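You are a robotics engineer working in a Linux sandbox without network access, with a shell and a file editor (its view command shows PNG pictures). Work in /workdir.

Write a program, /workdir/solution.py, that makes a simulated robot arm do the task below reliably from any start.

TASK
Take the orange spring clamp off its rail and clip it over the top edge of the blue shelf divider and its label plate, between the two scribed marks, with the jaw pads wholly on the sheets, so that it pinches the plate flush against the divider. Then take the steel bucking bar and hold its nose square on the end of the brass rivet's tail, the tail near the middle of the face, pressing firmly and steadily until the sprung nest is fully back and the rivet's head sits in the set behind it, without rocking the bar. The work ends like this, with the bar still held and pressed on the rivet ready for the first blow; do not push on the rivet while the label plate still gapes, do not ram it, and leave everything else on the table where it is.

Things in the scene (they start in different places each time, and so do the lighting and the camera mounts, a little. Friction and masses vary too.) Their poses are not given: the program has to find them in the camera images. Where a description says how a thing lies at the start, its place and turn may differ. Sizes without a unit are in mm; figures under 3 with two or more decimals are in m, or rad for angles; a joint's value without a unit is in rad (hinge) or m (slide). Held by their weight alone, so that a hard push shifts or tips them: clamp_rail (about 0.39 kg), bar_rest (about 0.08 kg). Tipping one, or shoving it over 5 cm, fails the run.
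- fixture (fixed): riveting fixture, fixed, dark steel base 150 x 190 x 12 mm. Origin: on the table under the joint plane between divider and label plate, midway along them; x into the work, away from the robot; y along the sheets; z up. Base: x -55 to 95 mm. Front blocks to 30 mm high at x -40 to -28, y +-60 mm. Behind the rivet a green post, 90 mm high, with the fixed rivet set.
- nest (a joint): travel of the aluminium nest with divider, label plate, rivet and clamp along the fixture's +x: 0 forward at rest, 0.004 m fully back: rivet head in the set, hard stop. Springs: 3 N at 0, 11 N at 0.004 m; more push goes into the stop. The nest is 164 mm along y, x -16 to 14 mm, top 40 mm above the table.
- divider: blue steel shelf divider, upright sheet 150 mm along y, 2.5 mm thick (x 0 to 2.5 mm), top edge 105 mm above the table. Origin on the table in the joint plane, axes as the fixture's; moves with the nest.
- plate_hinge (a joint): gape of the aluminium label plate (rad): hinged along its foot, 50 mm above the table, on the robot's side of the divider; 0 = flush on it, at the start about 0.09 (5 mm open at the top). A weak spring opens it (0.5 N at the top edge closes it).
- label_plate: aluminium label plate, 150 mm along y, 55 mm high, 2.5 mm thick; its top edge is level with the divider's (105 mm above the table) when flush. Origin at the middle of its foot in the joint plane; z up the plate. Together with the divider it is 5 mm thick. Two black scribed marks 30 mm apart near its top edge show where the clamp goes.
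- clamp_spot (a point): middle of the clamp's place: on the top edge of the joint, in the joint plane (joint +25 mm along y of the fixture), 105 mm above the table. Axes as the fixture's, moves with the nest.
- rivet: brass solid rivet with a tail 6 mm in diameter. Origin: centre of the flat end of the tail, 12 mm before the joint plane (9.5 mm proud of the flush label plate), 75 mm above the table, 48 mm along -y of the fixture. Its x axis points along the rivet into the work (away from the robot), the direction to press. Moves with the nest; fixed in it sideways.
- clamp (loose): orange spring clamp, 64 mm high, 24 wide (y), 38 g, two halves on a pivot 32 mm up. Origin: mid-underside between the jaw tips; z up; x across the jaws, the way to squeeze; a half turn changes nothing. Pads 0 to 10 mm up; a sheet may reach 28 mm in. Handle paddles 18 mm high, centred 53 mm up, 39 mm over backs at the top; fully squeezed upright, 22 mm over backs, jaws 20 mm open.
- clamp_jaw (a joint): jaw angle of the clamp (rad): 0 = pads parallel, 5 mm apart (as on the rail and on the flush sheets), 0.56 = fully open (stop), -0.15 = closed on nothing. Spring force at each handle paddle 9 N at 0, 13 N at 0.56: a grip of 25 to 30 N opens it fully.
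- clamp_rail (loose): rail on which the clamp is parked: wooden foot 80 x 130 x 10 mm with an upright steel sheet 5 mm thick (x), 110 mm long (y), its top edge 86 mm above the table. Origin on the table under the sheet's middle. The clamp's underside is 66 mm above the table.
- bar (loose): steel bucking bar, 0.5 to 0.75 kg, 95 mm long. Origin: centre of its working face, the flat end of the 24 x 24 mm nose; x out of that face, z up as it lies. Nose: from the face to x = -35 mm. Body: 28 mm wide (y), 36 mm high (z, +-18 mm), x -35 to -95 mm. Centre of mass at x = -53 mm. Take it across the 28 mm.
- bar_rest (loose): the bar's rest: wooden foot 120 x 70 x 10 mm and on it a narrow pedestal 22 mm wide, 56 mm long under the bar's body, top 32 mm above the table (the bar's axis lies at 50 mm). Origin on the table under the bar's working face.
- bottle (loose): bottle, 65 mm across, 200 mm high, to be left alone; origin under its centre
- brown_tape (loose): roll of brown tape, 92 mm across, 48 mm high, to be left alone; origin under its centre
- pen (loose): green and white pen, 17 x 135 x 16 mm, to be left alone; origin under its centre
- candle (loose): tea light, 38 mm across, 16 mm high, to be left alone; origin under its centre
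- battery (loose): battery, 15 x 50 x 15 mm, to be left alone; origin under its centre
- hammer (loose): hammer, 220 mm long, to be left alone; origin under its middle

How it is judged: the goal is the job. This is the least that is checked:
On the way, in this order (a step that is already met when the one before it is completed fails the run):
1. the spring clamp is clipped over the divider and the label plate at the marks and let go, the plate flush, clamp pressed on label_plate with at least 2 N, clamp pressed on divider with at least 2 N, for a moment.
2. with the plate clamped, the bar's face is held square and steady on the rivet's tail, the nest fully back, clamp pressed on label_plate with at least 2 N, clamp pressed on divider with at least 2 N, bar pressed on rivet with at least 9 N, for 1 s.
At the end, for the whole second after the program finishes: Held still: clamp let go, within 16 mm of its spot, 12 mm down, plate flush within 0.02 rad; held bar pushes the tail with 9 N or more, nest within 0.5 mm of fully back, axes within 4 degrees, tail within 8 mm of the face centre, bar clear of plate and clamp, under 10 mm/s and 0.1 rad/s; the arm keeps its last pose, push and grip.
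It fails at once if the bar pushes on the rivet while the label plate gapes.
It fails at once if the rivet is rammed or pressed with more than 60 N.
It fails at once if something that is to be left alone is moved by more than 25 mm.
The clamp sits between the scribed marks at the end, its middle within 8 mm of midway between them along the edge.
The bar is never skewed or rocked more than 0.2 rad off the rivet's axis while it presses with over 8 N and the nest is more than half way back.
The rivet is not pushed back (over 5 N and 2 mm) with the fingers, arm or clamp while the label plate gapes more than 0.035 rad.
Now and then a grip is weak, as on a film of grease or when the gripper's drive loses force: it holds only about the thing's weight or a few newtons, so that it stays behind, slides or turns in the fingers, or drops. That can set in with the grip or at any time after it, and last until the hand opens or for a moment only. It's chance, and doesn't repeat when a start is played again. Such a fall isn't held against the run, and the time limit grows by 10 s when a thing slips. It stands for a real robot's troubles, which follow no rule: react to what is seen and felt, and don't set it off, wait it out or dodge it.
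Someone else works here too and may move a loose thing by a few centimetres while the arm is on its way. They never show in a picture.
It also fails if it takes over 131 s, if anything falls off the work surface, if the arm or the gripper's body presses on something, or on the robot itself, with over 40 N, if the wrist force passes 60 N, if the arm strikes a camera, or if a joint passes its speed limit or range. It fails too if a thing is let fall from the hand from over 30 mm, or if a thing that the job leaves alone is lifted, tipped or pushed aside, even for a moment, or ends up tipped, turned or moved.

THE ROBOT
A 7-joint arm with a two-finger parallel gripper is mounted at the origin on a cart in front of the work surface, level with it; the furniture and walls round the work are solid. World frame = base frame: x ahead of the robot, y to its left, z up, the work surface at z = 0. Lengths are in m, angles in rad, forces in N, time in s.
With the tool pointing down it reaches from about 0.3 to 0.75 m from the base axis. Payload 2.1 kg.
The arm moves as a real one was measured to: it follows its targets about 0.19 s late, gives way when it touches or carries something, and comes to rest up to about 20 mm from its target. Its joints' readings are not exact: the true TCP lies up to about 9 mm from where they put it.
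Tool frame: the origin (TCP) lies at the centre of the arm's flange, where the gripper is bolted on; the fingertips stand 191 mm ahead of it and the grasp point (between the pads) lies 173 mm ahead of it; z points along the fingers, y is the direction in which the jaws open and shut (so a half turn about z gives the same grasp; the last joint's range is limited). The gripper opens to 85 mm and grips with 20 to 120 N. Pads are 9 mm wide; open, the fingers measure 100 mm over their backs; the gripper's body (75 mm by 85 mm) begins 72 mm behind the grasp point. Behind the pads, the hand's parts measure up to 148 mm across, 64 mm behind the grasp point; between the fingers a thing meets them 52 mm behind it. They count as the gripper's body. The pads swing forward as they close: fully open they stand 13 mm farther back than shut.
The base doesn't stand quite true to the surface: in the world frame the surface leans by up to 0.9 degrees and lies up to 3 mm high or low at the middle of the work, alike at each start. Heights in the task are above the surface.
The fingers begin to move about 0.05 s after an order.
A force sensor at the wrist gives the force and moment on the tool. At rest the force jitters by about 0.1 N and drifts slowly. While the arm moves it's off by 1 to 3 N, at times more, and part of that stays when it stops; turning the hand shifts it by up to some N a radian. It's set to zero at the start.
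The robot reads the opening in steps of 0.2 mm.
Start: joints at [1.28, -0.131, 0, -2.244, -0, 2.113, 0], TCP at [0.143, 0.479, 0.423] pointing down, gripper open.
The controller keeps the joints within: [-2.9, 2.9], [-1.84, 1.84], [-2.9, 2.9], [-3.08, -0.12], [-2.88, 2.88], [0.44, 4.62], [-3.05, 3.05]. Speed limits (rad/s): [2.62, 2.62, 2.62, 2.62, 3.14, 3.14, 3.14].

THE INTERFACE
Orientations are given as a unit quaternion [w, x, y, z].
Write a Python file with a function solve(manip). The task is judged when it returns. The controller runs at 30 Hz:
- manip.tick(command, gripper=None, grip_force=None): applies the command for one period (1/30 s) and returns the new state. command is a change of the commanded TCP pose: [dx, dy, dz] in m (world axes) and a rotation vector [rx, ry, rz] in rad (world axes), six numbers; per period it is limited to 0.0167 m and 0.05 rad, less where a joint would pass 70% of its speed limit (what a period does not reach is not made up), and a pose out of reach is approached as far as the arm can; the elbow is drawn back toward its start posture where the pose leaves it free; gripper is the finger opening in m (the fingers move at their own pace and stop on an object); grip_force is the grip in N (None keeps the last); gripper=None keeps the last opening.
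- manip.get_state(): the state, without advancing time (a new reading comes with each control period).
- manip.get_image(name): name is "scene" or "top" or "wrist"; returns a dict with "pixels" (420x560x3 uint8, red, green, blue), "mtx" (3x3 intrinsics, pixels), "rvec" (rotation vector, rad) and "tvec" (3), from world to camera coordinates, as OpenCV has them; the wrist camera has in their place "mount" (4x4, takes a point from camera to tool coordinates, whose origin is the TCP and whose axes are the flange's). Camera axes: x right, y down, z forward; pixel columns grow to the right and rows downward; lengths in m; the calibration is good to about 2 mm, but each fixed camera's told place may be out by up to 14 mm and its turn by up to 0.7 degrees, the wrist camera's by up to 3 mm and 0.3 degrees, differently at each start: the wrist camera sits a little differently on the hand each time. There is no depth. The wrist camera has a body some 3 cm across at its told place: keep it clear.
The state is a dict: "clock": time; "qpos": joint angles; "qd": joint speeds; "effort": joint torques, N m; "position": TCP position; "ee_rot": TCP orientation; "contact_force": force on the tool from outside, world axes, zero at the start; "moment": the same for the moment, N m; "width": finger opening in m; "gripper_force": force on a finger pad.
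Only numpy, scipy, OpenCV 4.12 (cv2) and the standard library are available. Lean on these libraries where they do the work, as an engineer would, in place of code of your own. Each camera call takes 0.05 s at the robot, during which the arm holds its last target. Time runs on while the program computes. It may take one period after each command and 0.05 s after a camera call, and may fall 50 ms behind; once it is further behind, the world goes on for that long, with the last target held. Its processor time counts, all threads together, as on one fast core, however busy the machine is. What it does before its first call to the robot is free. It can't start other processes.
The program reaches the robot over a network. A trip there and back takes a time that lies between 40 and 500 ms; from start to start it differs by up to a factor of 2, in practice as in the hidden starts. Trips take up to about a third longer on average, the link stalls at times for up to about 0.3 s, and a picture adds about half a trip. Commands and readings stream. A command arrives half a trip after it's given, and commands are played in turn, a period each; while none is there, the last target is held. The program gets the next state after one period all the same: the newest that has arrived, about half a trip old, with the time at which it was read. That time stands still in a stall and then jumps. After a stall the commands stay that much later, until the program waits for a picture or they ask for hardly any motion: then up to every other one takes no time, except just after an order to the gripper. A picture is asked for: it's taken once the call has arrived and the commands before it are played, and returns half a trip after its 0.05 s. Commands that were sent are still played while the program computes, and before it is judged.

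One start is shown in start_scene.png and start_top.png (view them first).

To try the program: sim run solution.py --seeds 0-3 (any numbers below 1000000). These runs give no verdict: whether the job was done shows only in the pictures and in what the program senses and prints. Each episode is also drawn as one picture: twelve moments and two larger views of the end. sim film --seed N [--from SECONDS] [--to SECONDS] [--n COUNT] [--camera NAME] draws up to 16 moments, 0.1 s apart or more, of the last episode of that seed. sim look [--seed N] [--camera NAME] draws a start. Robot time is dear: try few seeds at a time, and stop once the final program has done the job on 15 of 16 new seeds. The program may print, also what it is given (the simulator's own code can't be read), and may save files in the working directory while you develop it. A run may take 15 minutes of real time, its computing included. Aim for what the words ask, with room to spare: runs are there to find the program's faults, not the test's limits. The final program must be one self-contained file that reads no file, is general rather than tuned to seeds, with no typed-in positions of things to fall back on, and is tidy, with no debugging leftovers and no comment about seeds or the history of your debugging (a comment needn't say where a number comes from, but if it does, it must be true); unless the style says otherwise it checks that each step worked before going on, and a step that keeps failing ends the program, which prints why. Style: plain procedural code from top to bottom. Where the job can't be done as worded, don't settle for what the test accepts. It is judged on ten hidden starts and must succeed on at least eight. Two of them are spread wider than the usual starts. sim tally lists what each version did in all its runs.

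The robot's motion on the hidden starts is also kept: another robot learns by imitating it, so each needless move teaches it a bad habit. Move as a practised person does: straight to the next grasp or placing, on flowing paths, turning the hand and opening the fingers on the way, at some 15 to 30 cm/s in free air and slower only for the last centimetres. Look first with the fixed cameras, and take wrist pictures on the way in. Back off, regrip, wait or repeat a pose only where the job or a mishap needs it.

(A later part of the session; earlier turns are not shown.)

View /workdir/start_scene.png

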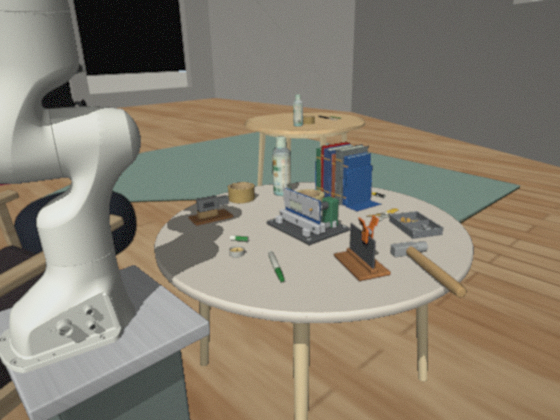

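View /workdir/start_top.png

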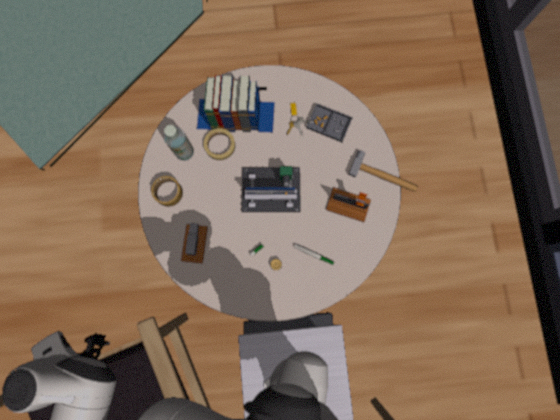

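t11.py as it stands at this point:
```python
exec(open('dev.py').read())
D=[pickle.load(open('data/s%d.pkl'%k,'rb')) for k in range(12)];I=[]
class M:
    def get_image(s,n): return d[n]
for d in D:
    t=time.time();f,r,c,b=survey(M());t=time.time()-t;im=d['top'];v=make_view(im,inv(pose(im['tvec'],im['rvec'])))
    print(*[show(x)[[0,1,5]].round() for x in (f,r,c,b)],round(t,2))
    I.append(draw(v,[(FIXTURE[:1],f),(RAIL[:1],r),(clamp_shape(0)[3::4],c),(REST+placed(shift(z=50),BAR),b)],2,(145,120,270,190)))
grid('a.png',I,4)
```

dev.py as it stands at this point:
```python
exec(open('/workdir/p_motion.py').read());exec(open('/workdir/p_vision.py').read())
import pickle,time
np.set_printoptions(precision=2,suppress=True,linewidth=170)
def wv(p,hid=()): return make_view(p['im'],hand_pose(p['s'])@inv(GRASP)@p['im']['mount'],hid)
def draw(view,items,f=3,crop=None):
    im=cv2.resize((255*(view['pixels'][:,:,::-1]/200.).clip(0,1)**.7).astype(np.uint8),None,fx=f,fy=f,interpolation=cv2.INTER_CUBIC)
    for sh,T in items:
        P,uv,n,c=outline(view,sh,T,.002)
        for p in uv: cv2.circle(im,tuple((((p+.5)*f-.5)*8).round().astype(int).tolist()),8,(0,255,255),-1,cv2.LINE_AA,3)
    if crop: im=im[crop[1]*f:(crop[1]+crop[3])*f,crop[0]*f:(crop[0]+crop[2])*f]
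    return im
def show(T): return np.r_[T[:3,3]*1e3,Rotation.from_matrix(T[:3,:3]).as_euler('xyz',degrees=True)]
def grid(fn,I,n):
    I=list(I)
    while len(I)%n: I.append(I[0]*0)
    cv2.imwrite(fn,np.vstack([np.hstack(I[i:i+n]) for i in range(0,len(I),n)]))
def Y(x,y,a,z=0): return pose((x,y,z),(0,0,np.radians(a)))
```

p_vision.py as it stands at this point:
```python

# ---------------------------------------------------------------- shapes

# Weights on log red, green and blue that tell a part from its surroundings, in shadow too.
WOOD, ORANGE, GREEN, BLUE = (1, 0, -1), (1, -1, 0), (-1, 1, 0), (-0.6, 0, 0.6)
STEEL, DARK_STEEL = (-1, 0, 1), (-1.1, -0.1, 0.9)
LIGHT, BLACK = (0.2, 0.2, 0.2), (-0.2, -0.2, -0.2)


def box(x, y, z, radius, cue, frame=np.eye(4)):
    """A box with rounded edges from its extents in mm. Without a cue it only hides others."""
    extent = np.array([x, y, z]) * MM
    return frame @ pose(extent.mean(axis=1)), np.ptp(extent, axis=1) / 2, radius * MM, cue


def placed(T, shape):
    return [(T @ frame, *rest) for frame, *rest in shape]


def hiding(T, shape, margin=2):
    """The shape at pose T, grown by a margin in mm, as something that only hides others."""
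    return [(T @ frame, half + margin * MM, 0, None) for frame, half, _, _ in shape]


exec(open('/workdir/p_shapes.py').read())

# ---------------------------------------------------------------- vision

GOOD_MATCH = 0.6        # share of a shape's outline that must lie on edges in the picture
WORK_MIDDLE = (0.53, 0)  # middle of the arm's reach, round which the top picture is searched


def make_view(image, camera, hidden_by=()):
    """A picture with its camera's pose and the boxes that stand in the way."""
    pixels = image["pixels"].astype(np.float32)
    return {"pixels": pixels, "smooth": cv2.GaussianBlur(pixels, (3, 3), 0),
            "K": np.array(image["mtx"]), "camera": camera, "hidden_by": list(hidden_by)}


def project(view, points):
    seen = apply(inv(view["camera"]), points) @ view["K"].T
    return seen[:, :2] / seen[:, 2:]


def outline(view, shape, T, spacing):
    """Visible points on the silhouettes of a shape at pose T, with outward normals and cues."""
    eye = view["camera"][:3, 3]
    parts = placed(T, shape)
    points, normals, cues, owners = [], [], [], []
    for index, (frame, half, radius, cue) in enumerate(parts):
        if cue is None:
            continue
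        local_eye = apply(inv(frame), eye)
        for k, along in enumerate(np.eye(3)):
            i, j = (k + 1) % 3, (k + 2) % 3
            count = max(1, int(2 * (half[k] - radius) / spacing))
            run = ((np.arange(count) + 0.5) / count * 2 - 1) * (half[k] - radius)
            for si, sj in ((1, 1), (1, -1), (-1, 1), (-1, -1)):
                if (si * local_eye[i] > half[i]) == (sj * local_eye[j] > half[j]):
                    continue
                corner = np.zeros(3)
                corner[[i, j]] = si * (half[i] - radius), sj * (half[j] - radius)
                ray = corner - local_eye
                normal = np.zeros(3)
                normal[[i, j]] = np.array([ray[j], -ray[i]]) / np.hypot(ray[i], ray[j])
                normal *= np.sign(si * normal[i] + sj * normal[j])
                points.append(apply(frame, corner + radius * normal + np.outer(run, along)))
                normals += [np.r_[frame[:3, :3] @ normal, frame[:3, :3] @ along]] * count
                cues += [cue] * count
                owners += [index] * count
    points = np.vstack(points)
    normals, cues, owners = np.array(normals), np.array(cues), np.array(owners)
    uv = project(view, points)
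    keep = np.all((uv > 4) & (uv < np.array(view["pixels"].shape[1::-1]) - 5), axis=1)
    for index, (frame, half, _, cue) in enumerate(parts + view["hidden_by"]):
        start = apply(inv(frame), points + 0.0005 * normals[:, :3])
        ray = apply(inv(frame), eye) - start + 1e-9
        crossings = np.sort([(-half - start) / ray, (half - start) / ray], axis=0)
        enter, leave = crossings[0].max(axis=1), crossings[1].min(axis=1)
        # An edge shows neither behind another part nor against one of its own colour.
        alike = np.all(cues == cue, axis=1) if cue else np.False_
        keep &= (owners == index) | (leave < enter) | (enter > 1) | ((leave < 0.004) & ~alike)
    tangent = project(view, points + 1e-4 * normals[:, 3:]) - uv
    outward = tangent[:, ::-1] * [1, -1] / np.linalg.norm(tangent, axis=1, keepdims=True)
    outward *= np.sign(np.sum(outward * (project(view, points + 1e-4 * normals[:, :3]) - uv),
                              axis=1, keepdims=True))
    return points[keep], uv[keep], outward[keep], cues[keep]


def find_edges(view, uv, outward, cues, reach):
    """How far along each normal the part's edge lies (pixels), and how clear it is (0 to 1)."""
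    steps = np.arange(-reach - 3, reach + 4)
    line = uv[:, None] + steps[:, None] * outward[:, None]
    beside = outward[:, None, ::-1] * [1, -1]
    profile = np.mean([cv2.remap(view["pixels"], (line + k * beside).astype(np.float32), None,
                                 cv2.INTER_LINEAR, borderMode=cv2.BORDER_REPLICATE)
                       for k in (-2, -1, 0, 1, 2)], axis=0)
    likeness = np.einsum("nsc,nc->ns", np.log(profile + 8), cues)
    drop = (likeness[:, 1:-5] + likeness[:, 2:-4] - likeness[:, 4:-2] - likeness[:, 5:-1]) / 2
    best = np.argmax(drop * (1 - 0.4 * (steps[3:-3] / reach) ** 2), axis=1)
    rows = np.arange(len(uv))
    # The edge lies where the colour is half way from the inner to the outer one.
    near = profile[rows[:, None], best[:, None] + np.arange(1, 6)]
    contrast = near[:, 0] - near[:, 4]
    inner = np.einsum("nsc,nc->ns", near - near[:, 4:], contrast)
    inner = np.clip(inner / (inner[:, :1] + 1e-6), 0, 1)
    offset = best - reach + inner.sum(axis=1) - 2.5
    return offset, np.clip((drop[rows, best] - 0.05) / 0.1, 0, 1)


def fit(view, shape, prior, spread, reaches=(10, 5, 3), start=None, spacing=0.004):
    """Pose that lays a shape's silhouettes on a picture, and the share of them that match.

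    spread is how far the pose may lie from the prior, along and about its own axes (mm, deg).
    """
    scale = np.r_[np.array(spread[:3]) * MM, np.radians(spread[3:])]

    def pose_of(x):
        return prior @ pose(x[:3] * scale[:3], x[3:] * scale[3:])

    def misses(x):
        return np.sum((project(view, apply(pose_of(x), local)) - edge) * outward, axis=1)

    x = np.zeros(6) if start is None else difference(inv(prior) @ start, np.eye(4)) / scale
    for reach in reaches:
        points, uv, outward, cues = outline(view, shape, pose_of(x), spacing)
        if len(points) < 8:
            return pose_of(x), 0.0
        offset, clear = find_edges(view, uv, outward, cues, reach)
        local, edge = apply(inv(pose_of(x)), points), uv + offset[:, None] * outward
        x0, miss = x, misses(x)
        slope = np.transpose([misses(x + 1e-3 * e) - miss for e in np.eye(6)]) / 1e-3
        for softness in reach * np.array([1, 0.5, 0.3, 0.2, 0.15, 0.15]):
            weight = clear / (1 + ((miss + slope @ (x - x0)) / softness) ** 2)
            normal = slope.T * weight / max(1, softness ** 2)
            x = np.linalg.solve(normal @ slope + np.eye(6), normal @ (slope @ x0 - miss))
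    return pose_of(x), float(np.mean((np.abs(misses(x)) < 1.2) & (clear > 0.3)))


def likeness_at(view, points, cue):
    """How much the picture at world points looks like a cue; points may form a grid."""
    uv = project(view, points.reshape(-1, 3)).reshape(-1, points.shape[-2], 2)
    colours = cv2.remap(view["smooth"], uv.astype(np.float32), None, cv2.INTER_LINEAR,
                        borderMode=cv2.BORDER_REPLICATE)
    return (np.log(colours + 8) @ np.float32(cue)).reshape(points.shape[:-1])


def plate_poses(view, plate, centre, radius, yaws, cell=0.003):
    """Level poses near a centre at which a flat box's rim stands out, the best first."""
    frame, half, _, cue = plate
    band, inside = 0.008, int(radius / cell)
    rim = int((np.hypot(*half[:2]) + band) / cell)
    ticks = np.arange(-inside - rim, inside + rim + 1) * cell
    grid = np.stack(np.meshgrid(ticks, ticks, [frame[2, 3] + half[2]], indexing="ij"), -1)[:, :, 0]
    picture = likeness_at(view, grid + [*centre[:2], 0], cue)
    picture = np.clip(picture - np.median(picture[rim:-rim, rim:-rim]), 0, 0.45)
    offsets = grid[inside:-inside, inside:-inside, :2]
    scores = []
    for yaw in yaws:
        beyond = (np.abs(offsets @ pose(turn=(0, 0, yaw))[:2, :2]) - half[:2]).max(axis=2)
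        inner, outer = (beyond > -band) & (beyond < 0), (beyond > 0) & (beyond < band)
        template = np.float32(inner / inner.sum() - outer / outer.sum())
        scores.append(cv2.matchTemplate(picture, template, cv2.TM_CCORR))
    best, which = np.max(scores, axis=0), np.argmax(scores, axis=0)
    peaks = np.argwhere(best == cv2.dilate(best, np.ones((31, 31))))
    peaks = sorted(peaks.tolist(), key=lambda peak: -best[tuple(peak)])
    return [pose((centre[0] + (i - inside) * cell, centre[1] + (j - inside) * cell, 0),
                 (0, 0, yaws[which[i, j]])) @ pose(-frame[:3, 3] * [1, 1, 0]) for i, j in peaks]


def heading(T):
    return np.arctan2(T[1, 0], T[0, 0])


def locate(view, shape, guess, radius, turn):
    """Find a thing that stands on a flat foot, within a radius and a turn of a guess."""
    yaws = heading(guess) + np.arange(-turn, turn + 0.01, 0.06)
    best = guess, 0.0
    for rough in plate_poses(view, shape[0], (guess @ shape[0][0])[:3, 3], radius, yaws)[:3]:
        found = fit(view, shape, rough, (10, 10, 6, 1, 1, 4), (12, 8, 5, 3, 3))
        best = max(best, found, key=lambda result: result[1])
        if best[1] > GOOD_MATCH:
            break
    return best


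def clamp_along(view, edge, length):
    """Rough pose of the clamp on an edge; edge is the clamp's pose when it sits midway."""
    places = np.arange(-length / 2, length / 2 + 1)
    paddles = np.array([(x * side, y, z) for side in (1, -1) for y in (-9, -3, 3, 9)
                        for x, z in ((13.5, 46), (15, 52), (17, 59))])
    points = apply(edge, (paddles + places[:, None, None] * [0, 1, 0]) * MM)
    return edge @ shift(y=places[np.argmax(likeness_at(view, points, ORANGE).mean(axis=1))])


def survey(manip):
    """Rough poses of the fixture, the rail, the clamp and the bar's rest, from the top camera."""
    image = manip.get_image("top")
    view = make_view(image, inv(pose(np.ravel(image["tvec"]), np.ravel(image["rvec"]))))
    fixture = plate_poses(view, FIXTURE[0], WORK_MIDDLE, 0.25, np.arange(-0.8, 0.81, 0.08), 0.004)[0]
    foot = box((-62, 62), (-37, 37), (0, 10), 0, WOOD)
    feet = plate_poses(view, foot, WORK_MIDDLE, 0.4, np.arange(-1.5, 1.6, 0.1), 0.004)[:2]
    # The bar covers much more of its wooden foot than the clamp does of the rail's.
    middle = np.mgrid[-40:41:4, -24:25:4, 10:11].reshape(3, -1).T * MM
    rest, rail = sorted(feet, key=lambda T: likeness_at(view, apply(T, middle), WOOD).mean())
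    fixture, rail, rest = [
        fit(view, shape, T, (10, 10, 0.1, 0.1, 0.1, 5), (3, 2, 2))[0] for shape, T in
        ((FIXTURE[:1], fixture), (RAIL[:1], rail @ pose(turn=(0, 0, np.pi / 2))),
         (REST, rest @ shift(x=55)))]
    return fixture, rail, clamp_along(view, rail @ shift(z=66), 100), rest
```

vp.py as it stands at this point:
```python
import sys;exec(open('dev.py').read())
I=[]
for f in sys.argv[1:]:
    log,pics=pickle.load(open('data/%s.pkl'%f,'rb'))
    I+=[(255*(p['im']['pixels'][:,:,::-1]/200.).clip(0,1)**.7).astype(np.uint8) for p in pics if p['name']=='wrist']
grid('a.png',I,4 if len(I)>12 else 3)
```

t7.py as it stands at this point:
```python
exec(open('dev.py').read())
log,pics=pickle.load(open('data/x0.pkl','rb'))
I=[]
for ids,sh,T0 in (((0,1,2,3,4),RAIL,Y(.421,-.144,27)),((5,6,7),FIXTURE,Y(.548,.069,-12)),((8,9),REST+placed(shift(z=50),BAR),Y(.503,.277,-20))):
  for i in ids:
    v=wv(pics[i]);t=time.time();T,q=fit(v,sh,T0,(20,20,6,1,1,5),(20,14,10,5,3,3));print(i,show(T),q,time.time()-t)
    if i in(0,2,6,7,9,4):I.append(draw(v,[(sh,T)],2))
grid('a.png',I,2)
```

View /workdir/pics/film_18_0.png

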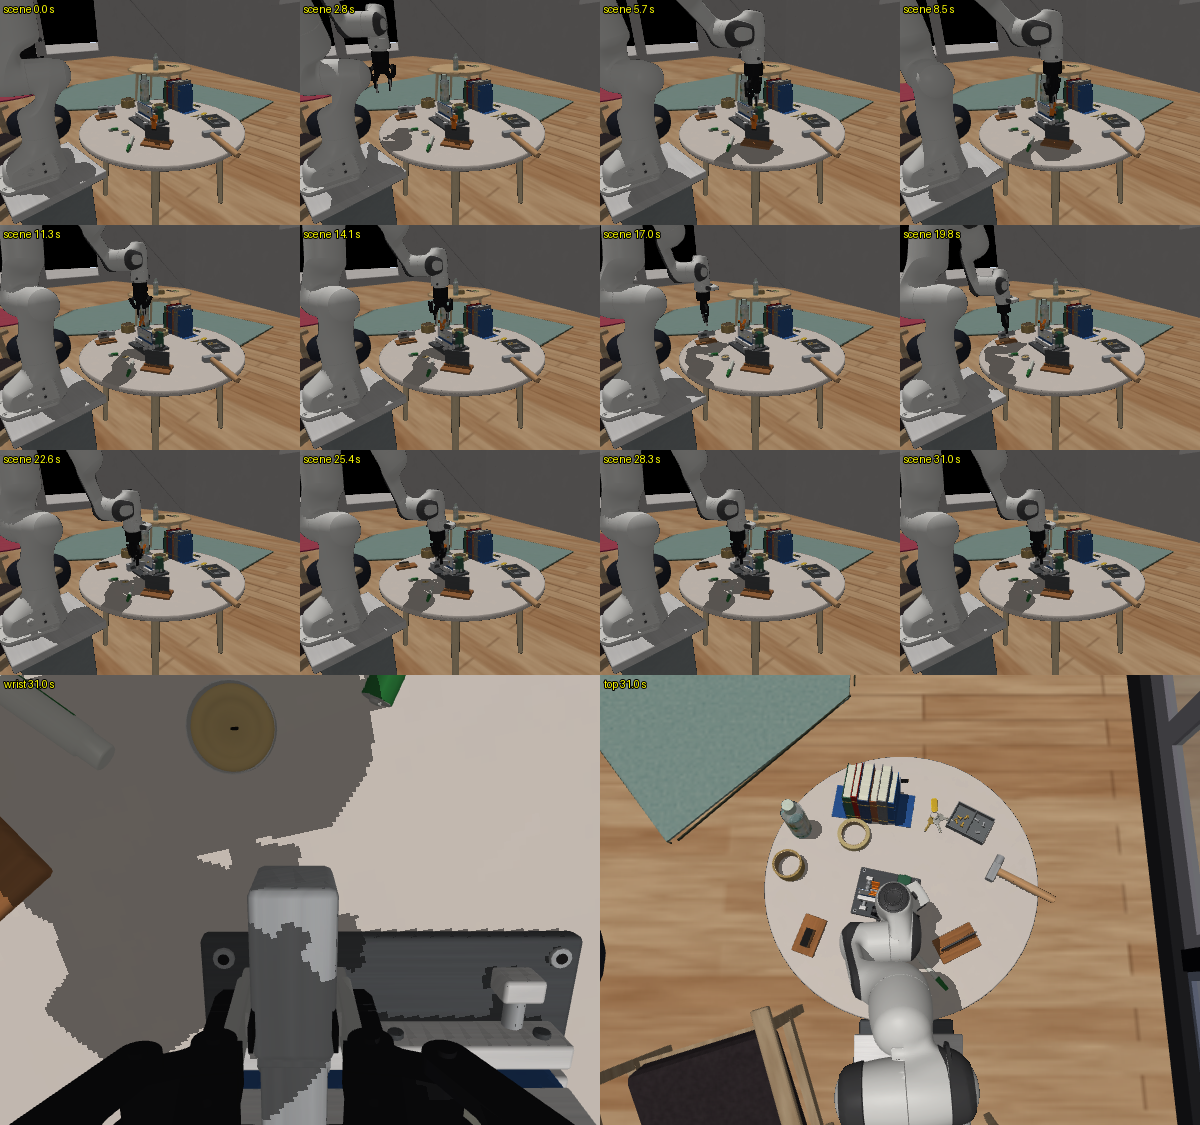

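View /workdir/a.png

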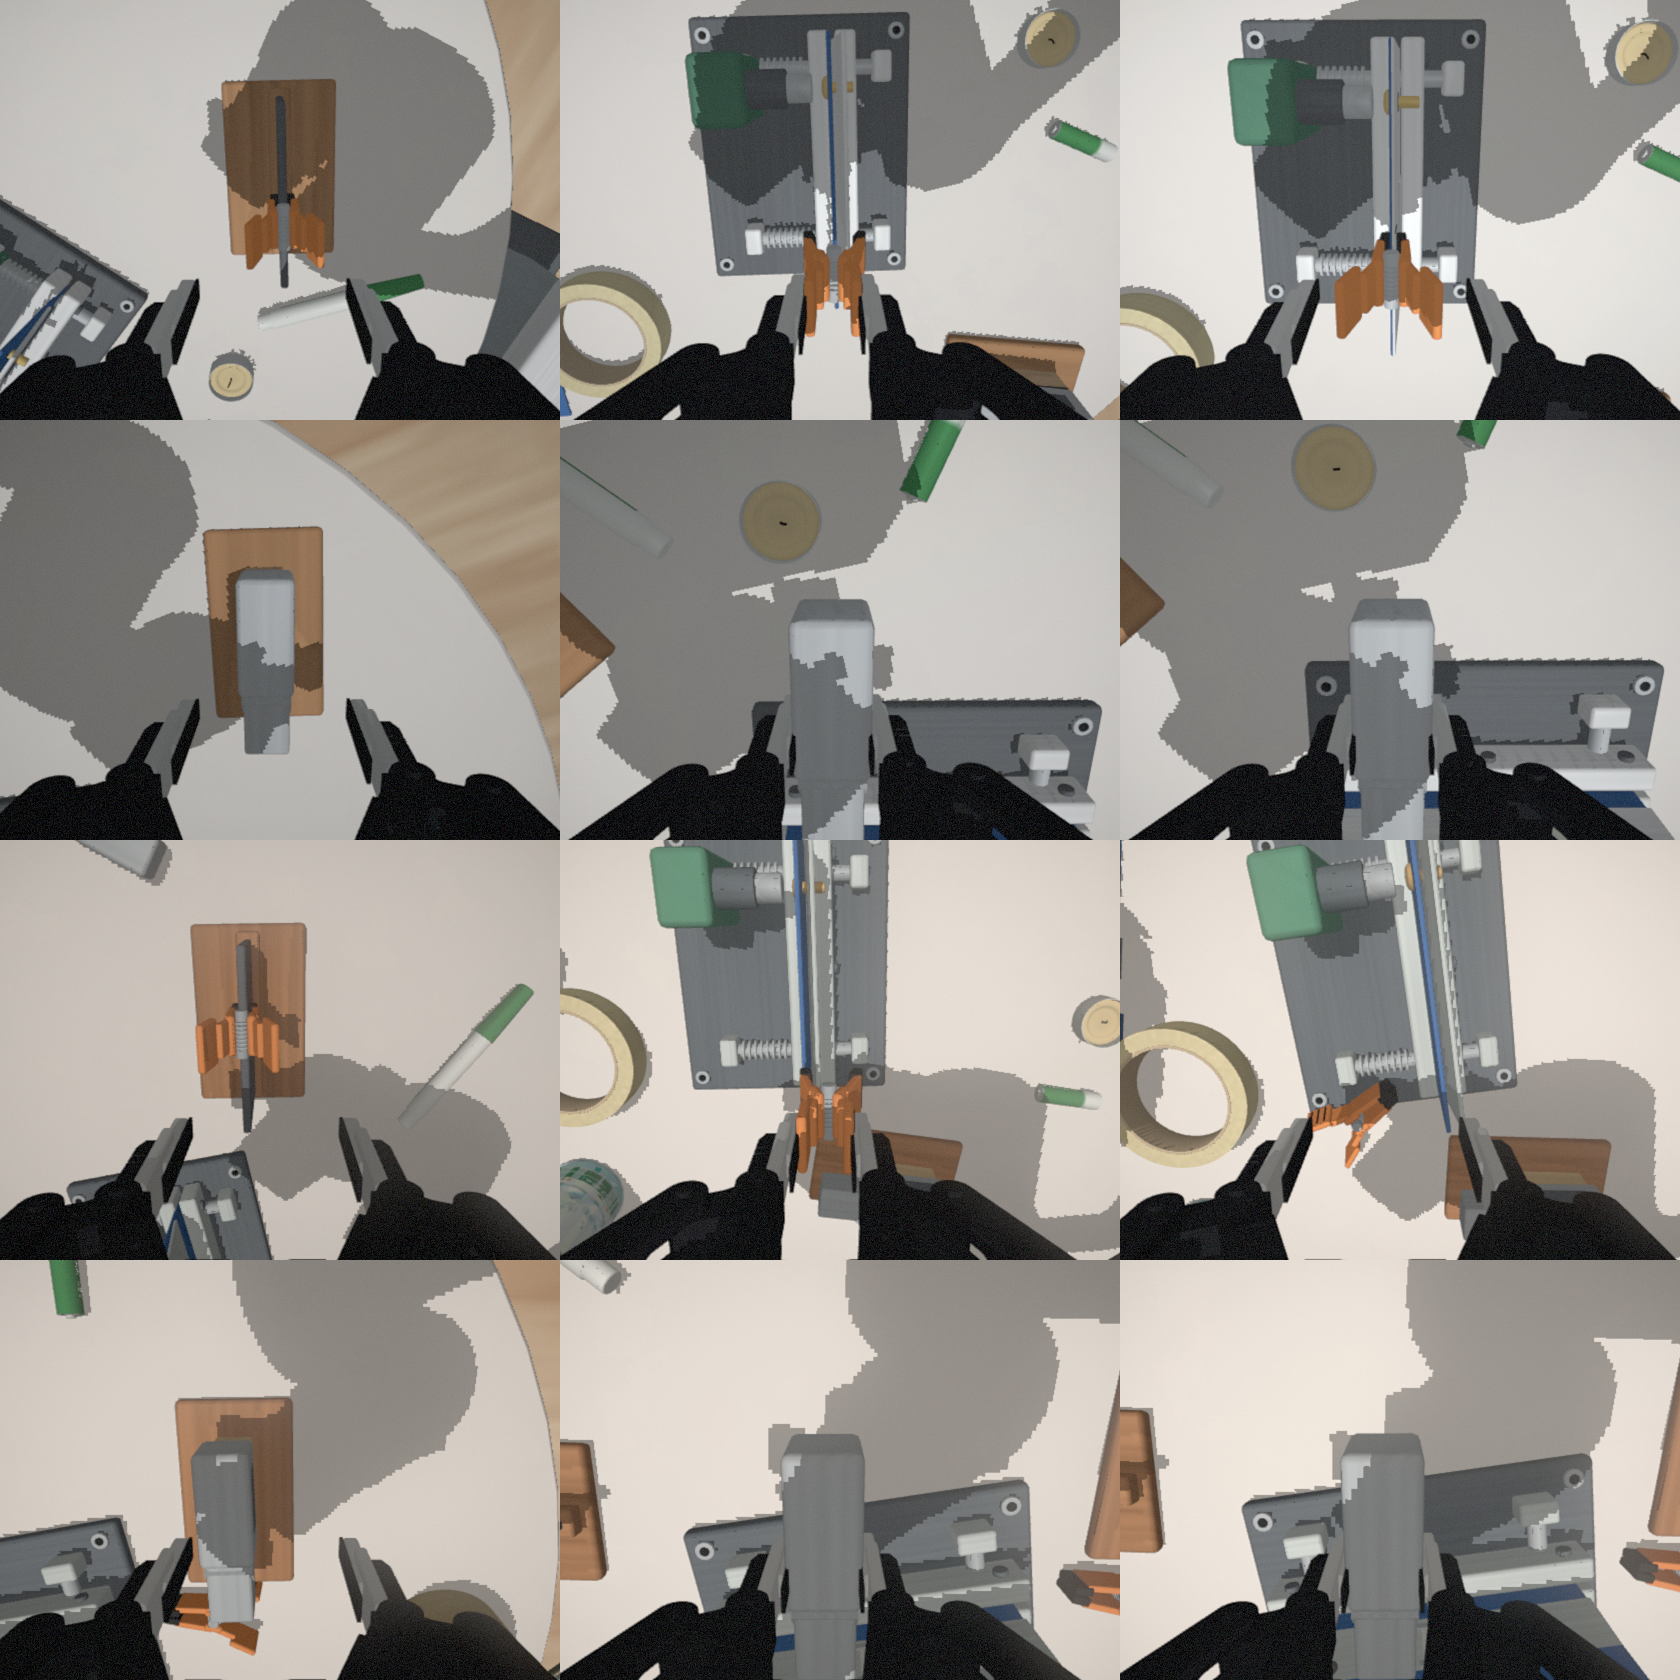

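```bash
cd /workdir; python3 - <<'E'
s=open('p_vision.py').read()
a=s.index('    picture = likeness_at(view, grid');b=s.index('    offsets = grid')
s=s[:a]+'''    picture = likeness_at(view, grid + [*centre[:2], 0], cue)
    around = np.mgrid[-25:26, -25:26, 0:1].reshape(3, -1).T * 0.01 + [*centre[:2], 0]
    table = np.nanmedian(likeness_at(view, around, cue))
    picture = np.nan_to_num(np.clip(picture - table, 0, 0.35), nan=0.1)
'''+s[b:]
s=s.replace('''cv2.INTER_LINEAR,
                        borderMode=cv2.BORDER_REPLICATE)
    return (np.log(colours''','''cv2.INTER_LINEAR,
                        borderValue=(np.nan,) * 3)
    return (np.log(colours''').replace('looks like a cue; points may form a grid.','looks like a cue; NaN outside the picture.')
s=s.replace("likeness_at(view, points, ORANGE).mean(axis=1)","np.nan_to_num(likeness_at(view, points, ORANGE)).mean(axis=1)")
open('p_vision.py','w').write(s)
E
cat >> dev.py <<'E'
def load(f):
    log,pics=pickle.load(open('data/%s.pkl'%f,'rb')); W=[p for p in pics if p['name']=='wrist']
    p=W[0]; m=inv(GRASP)@p['im']['mount']; seen,_=fit(make_view(p['im'],m),finger_shape(p['s']['width'])[0],np.eye(4),(2,2,2,.01,.01,.1),(10,6,4,3),spacing=.002); m=inv(seen)@m
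    H=[hand_pose(p['s']) for p in W]
    class M:
        def get_image(s,n): return pics[0]['im']
    return log,pics,[make_view(p['im'],h@m,placed(h,finger_shape(p['s']['width'])[1])) for p,h in zip(W,H)],H,survey(M())
CLAMP_GRASP = shift(z=59) @ pose(turn=np.pi * np.sqrt([0.5, 0.5, 0]))
BAR_GRASP = shift(x=-53) @ pose(turn=(np.pi, 0, 0))
E
cat > t12.py <<'E'
exec(open('dev.py').read());I=[]
for f in('r84201','r894441'):
    log,pics,V,H,(fx,r,c,b)=load(f)
    F,q=locate(V[1],FIXTURE,fx,.06,.12);print(show(fx),show(F),q)
    for j in (.52,.56,.6,.64,.68):
        T,q=fit(V[1],clamp_shape(j),H[1]@inv(CLAMP_GRASP),(1,3,2,3,1,1),(8,5,3,3),spacing=.002);print(j,show(inv(H[1]@inv(CLAMP_GRASP))@T),q)
        if j==.6:I.append(draw(V[1],[(clamp_shape(j),T)],7,(200,210,140,140)))
F,q=fit(V[2],FIXTURE,F,(2,2,2,.5,.5,.5),(5,3,3))
for j in (-.05,0,.05):
    T,q=fit(V[2],clamp_shape(j),F@shift(0,25,86),(2,4,3,2,1,1),(8,5,3,3),spacing=.002);print(j,show(inv(F)@T),q)
    if j==0:I.append(draw(V[2],[(clamp_shape(j),T)],7,(200,210,140,140)))
I.append(draw(V[2],[(FIXTURE,F)],7,(200,10,140,140)))
grid('a.png',I,2)
E
python3 t12.py; python3 t11.py
```

```bash
cd /workdir; python3 t12.py >/dev/null
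```

View /workdir/a.png

```text
[583.12  87.09  -0.    -0.     0.    11.35] [603.07  65.63   3.75  -0.51  -1.09  12.42] 0.8664495114006515
0.52 [-1.37 -0.51  2.5   2.69 -0.21 -0.72] 0.6333333333333333
0.56 [-1.48  0.45 -2.38  0.4   0.99 -0.36] 0.7295081967213115
0.6 [-1.61  0.53 -3.09  0.45  1.52 -0.1 ] 0.626984126984127
0.64 [-1.65  0.15 -3.04  0.14  2.1  -0.23] 0.35714285714285715
0.68 [-1.48 -1.08 -1.69 -0.1   2.35 -0.47] 0.4322033898305085
[550.42  70.98  -0.     0.     0.   -12.77] [551.65  67.4    2.64   0.02  -1.32 -11.06] 0.8981233243967829
0.52 [-0.14  0.07  0.79 -3.98 -0.03  0.02] 0.5813953488372093
0.56 [-0.21  1.9  -2.71  0.98  0.04  0.  ] 0.7768595041322314
0.6 [-0.38  0.98 -1.79  0.98  0.36  0.55] 0.6153846153846154
0.64 [-0.39  0.39 -2.45  0.13  1.    0.51] 0.37398373983739835
0.68 [ 0.21 -0.13 -2.28 -0.39  1.1  -0.11] 0.3629032258064516
-0.05 [ 1.07 25.96 89.25  0.11  0.62 -0.15] 0.7323943661971831
0 [ 1.76 26.47 89.24  1.23 -0.24 -1.04] 0.46
0.05 [ 1.86 26.99 84.56  1.02 -0.04  0.75] 0.3782051282051282
[550.  71. -13.] [ 422. -147.   26.] [ 417. -137.   26.] [503. 281. -20.] 0.13
[583.  87.  11.] [ 541. -127. -180.] [ 541. -139. -180.] [550. 247.   1.] 0.11
[663.   4. -11.] [ 504. -138.    7.] [ 505. -142.    7.] [577. 230. -14.] 0.1
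[582.  51.   2.] [ 502. -269.  149.] [ 509. -258.  149.] [422. 242.   0.] 0.11
[531.  53. -11.] [ 469. -156.  159.] [ 478. -133.  159.] [450. 128.  -1.] 0.1
[641.  -7.  -6.] [554. 202. 175.] [556. 221. 175.] [ 466. -120.  -11.] 0.11
[623. -86.  -3.] [454. 305. 179.] [454. 322. 179.] [ 513. -276.   15.] 0.1
[580. -27.  -7.] [ 496. -283.  170.] [ 496. -285.  170.] [518. 324.  -8.] 0.12
[601. -37.   7.] [503. 176. 168.] [506. 191. 168.] [ 497. -233.  -10.] 0.11
[642.   4.   7.] [543. 202. 175.] [545. 225. 175.] [ 569. -195.  -18.] 0.11
[627. -91.  -9.] [ 453. -132.    0.] [ 453. -118.    0.] [443. 224.  -7.] 0.1
[620.  -2. -12.] [505. 144. 131.] [492. 133. 131.] [ 545. -231.    1.] 0.11
```

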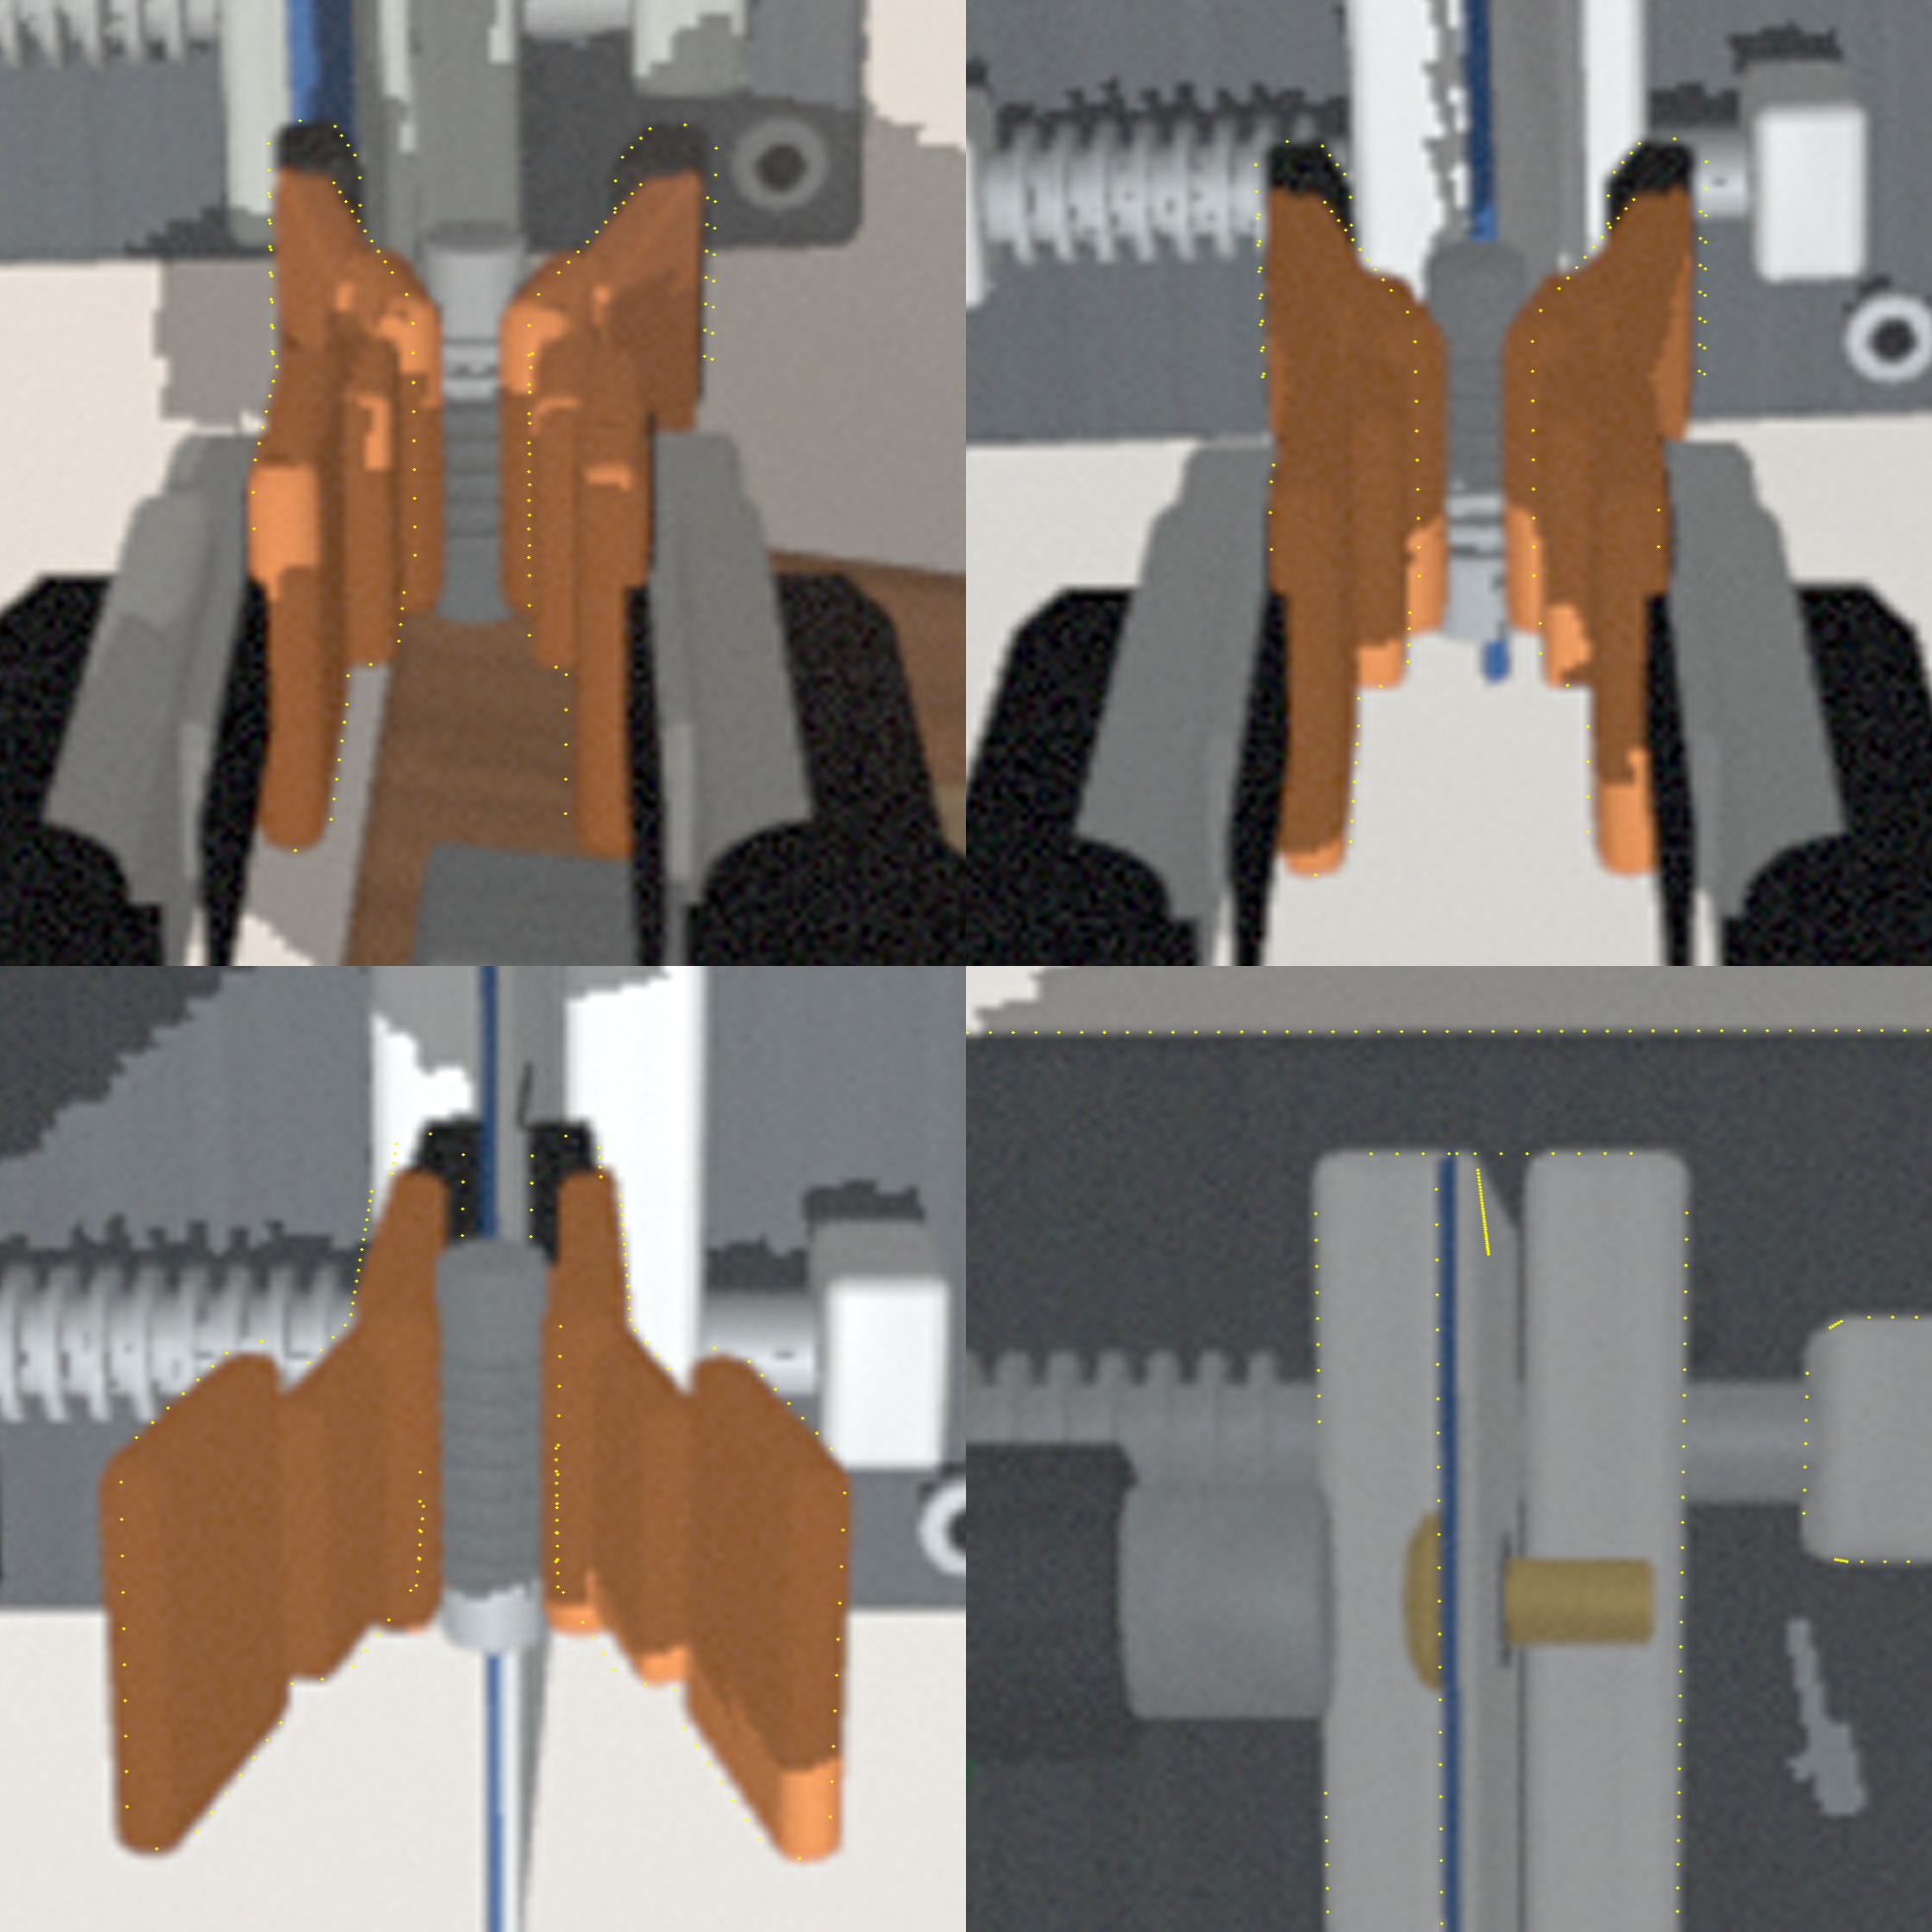

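```bash
cd /workdir; cat > t13.py <<'E'
exec(open('dev.py').read()); exec(open('bundle.py').read())
def cl(p,jaw):
    shape=[]
    for side in (0,np.pi):
        lower=pose((0,0,.032),(0,0,side))@pose(turn=(0,-jaw/2,0)); upper=lower@pose(turn=(0,.28,0))
        shape+=[box((2.5,p['px']),(-p['py'],p['py']),(-32,-22),.7,BLACK,lower),box((p['j0'],p['j1']),(-p['jy'],p['jy']),(p['jz0'],0),1,ORANGE,lower),
          box((p['u0'],p['u1']),(-p['uy'],p['uy']),(p['uz0'],p['uz1']),1.3,ORANGE,lower),
          box((p['n0'],p['n1']),(-p['ny'],p['ny']),(0,p['nz']),1,ORANGE,upper),box((p['h0'],p['h1']),(-12,12),(p['hz0'],p['hz1']),1.3,ORANGE,upper)]
    return shape+[box((-2,2),(-12,12),(29,35),0,None)]
p0=dict(px=7.3,py=10.8,j0=4.5,j1=8.7,jy=10,jz0=-25.2,u0=2.9,u1=7,uy=10,uz0=-4,uz1=5,n0=4.3,n1=7.6,ny=10,nz=15,h0=7.2,h1=11,hz0=15.2,hz1=33,jh=.56,js=-.05)
log,pics=pickle.load(open('data/x0.pkl','rb'));V=[];T=[];K=[]
for i in (0,1,2,3,4):
    v=wv(pics[i]);r,q=fit(v,RAIL,Y(.421,-.152,27.7),(20,20,6,1,1,5),(20,14,10,5,3,3));v['hidden_by']=hiding(r,RAIL,0);V.append(v);T.append(r@shift(0,11.56,66));K.append(None)
for f in('r84201','r894441'):
    log,pics,W,H,(fx,r,c,b)=load(f);V.append(W[1]);K.append('jh');T.append(fit(W[1],clamp_shape(.56),H[1]@inv(CLAMP_GRASP),(1,3,2,3,1,1),(8,5,3,3),spacing=.002)[0])
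F=locate(W[2],FIXTURE,fx,.06,.12)[0];V.append(W[2]);K.append('js');T.append(F@shift(1,26,89))
mk=lambda p,k:cl(p,p[K[k]] if K[k] else 0)
p,T2=bundle(mk,p0,{'*':1,'jh':.03,'js':.03},V,T,(.7,1,1,1,1,1),(4,3,3,2,2,2))
for a,b in zip(T,T2):print(show(inv(a)@b))
print(p['jh'],p['js'],show(inv(H[1]@inv(CLAMP_GRASP))@T2[6]),show(inv(F)@T2[7]))
grid('a.png',[draw(V[k],[(mk(p,k),T2[k])],5,(210,y,130,130)) for k,y in((1,180),(2,190),(4,180),(5,220),(6,220),(7,220))],3)
E
python3 t13.py
```

View /workdir/a.png

```text
{'px': '7.28(0.03)', 'py': '10.91(0.07)', 'j0': '4.82(0.06)', 'j1': '8.70(0.02)', 'jy': '10.13(0.04)', 'jz0': '-25.23(0.12)', 'u0': '3.18(0.02)', 'u1': '7.12(0.39)', 'uy': '10.76(0.05)', 'uz0': '-4.33(0.28)', 'uz1': '5.49(0.10)', 'n0': '4.34(0.06)', 'n1': '8.03(0.07)', 'ny': '9.09(0.07)', 'nz': '16.48(0.16)', 'h0': '7.14(0.03)', 'h1': '10.93(0.04)', 'hz0': '15.46(0.13)', 'hz1': '32.93(0.08)', 'jh': '0.57(0.00)', 'js': '-0.07(0.00)'}
[-0.09  0.11 -0.07  0.22  0.18  0.11]
[-0.01  0.27 -0.26 -0.15  0.13  0.03]
[ 0.    0.04  0.13 -0.06 -0.16 -0.04]
[ 0.09  0.17 -0.01  0.06  0.21 -0.02]
[ 0.05  0.04  0.06  0.19  0.05 -0.04]
[-0.05 -0.01 -0.26  0.02  0.19  0.12]
[-0.02 -0.01 -0.45 -0.14  0.06  0.07]
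[-0.07 -0.42  0.08 -0.55  0.79 -0.06]
0.569058147954888 -0.06720954844065671 [-0.22  1.9  -3.16  0.84  0.1   0.07] [ 0.93 25.58 89.08 -0.55  0.79 -0.06]
```

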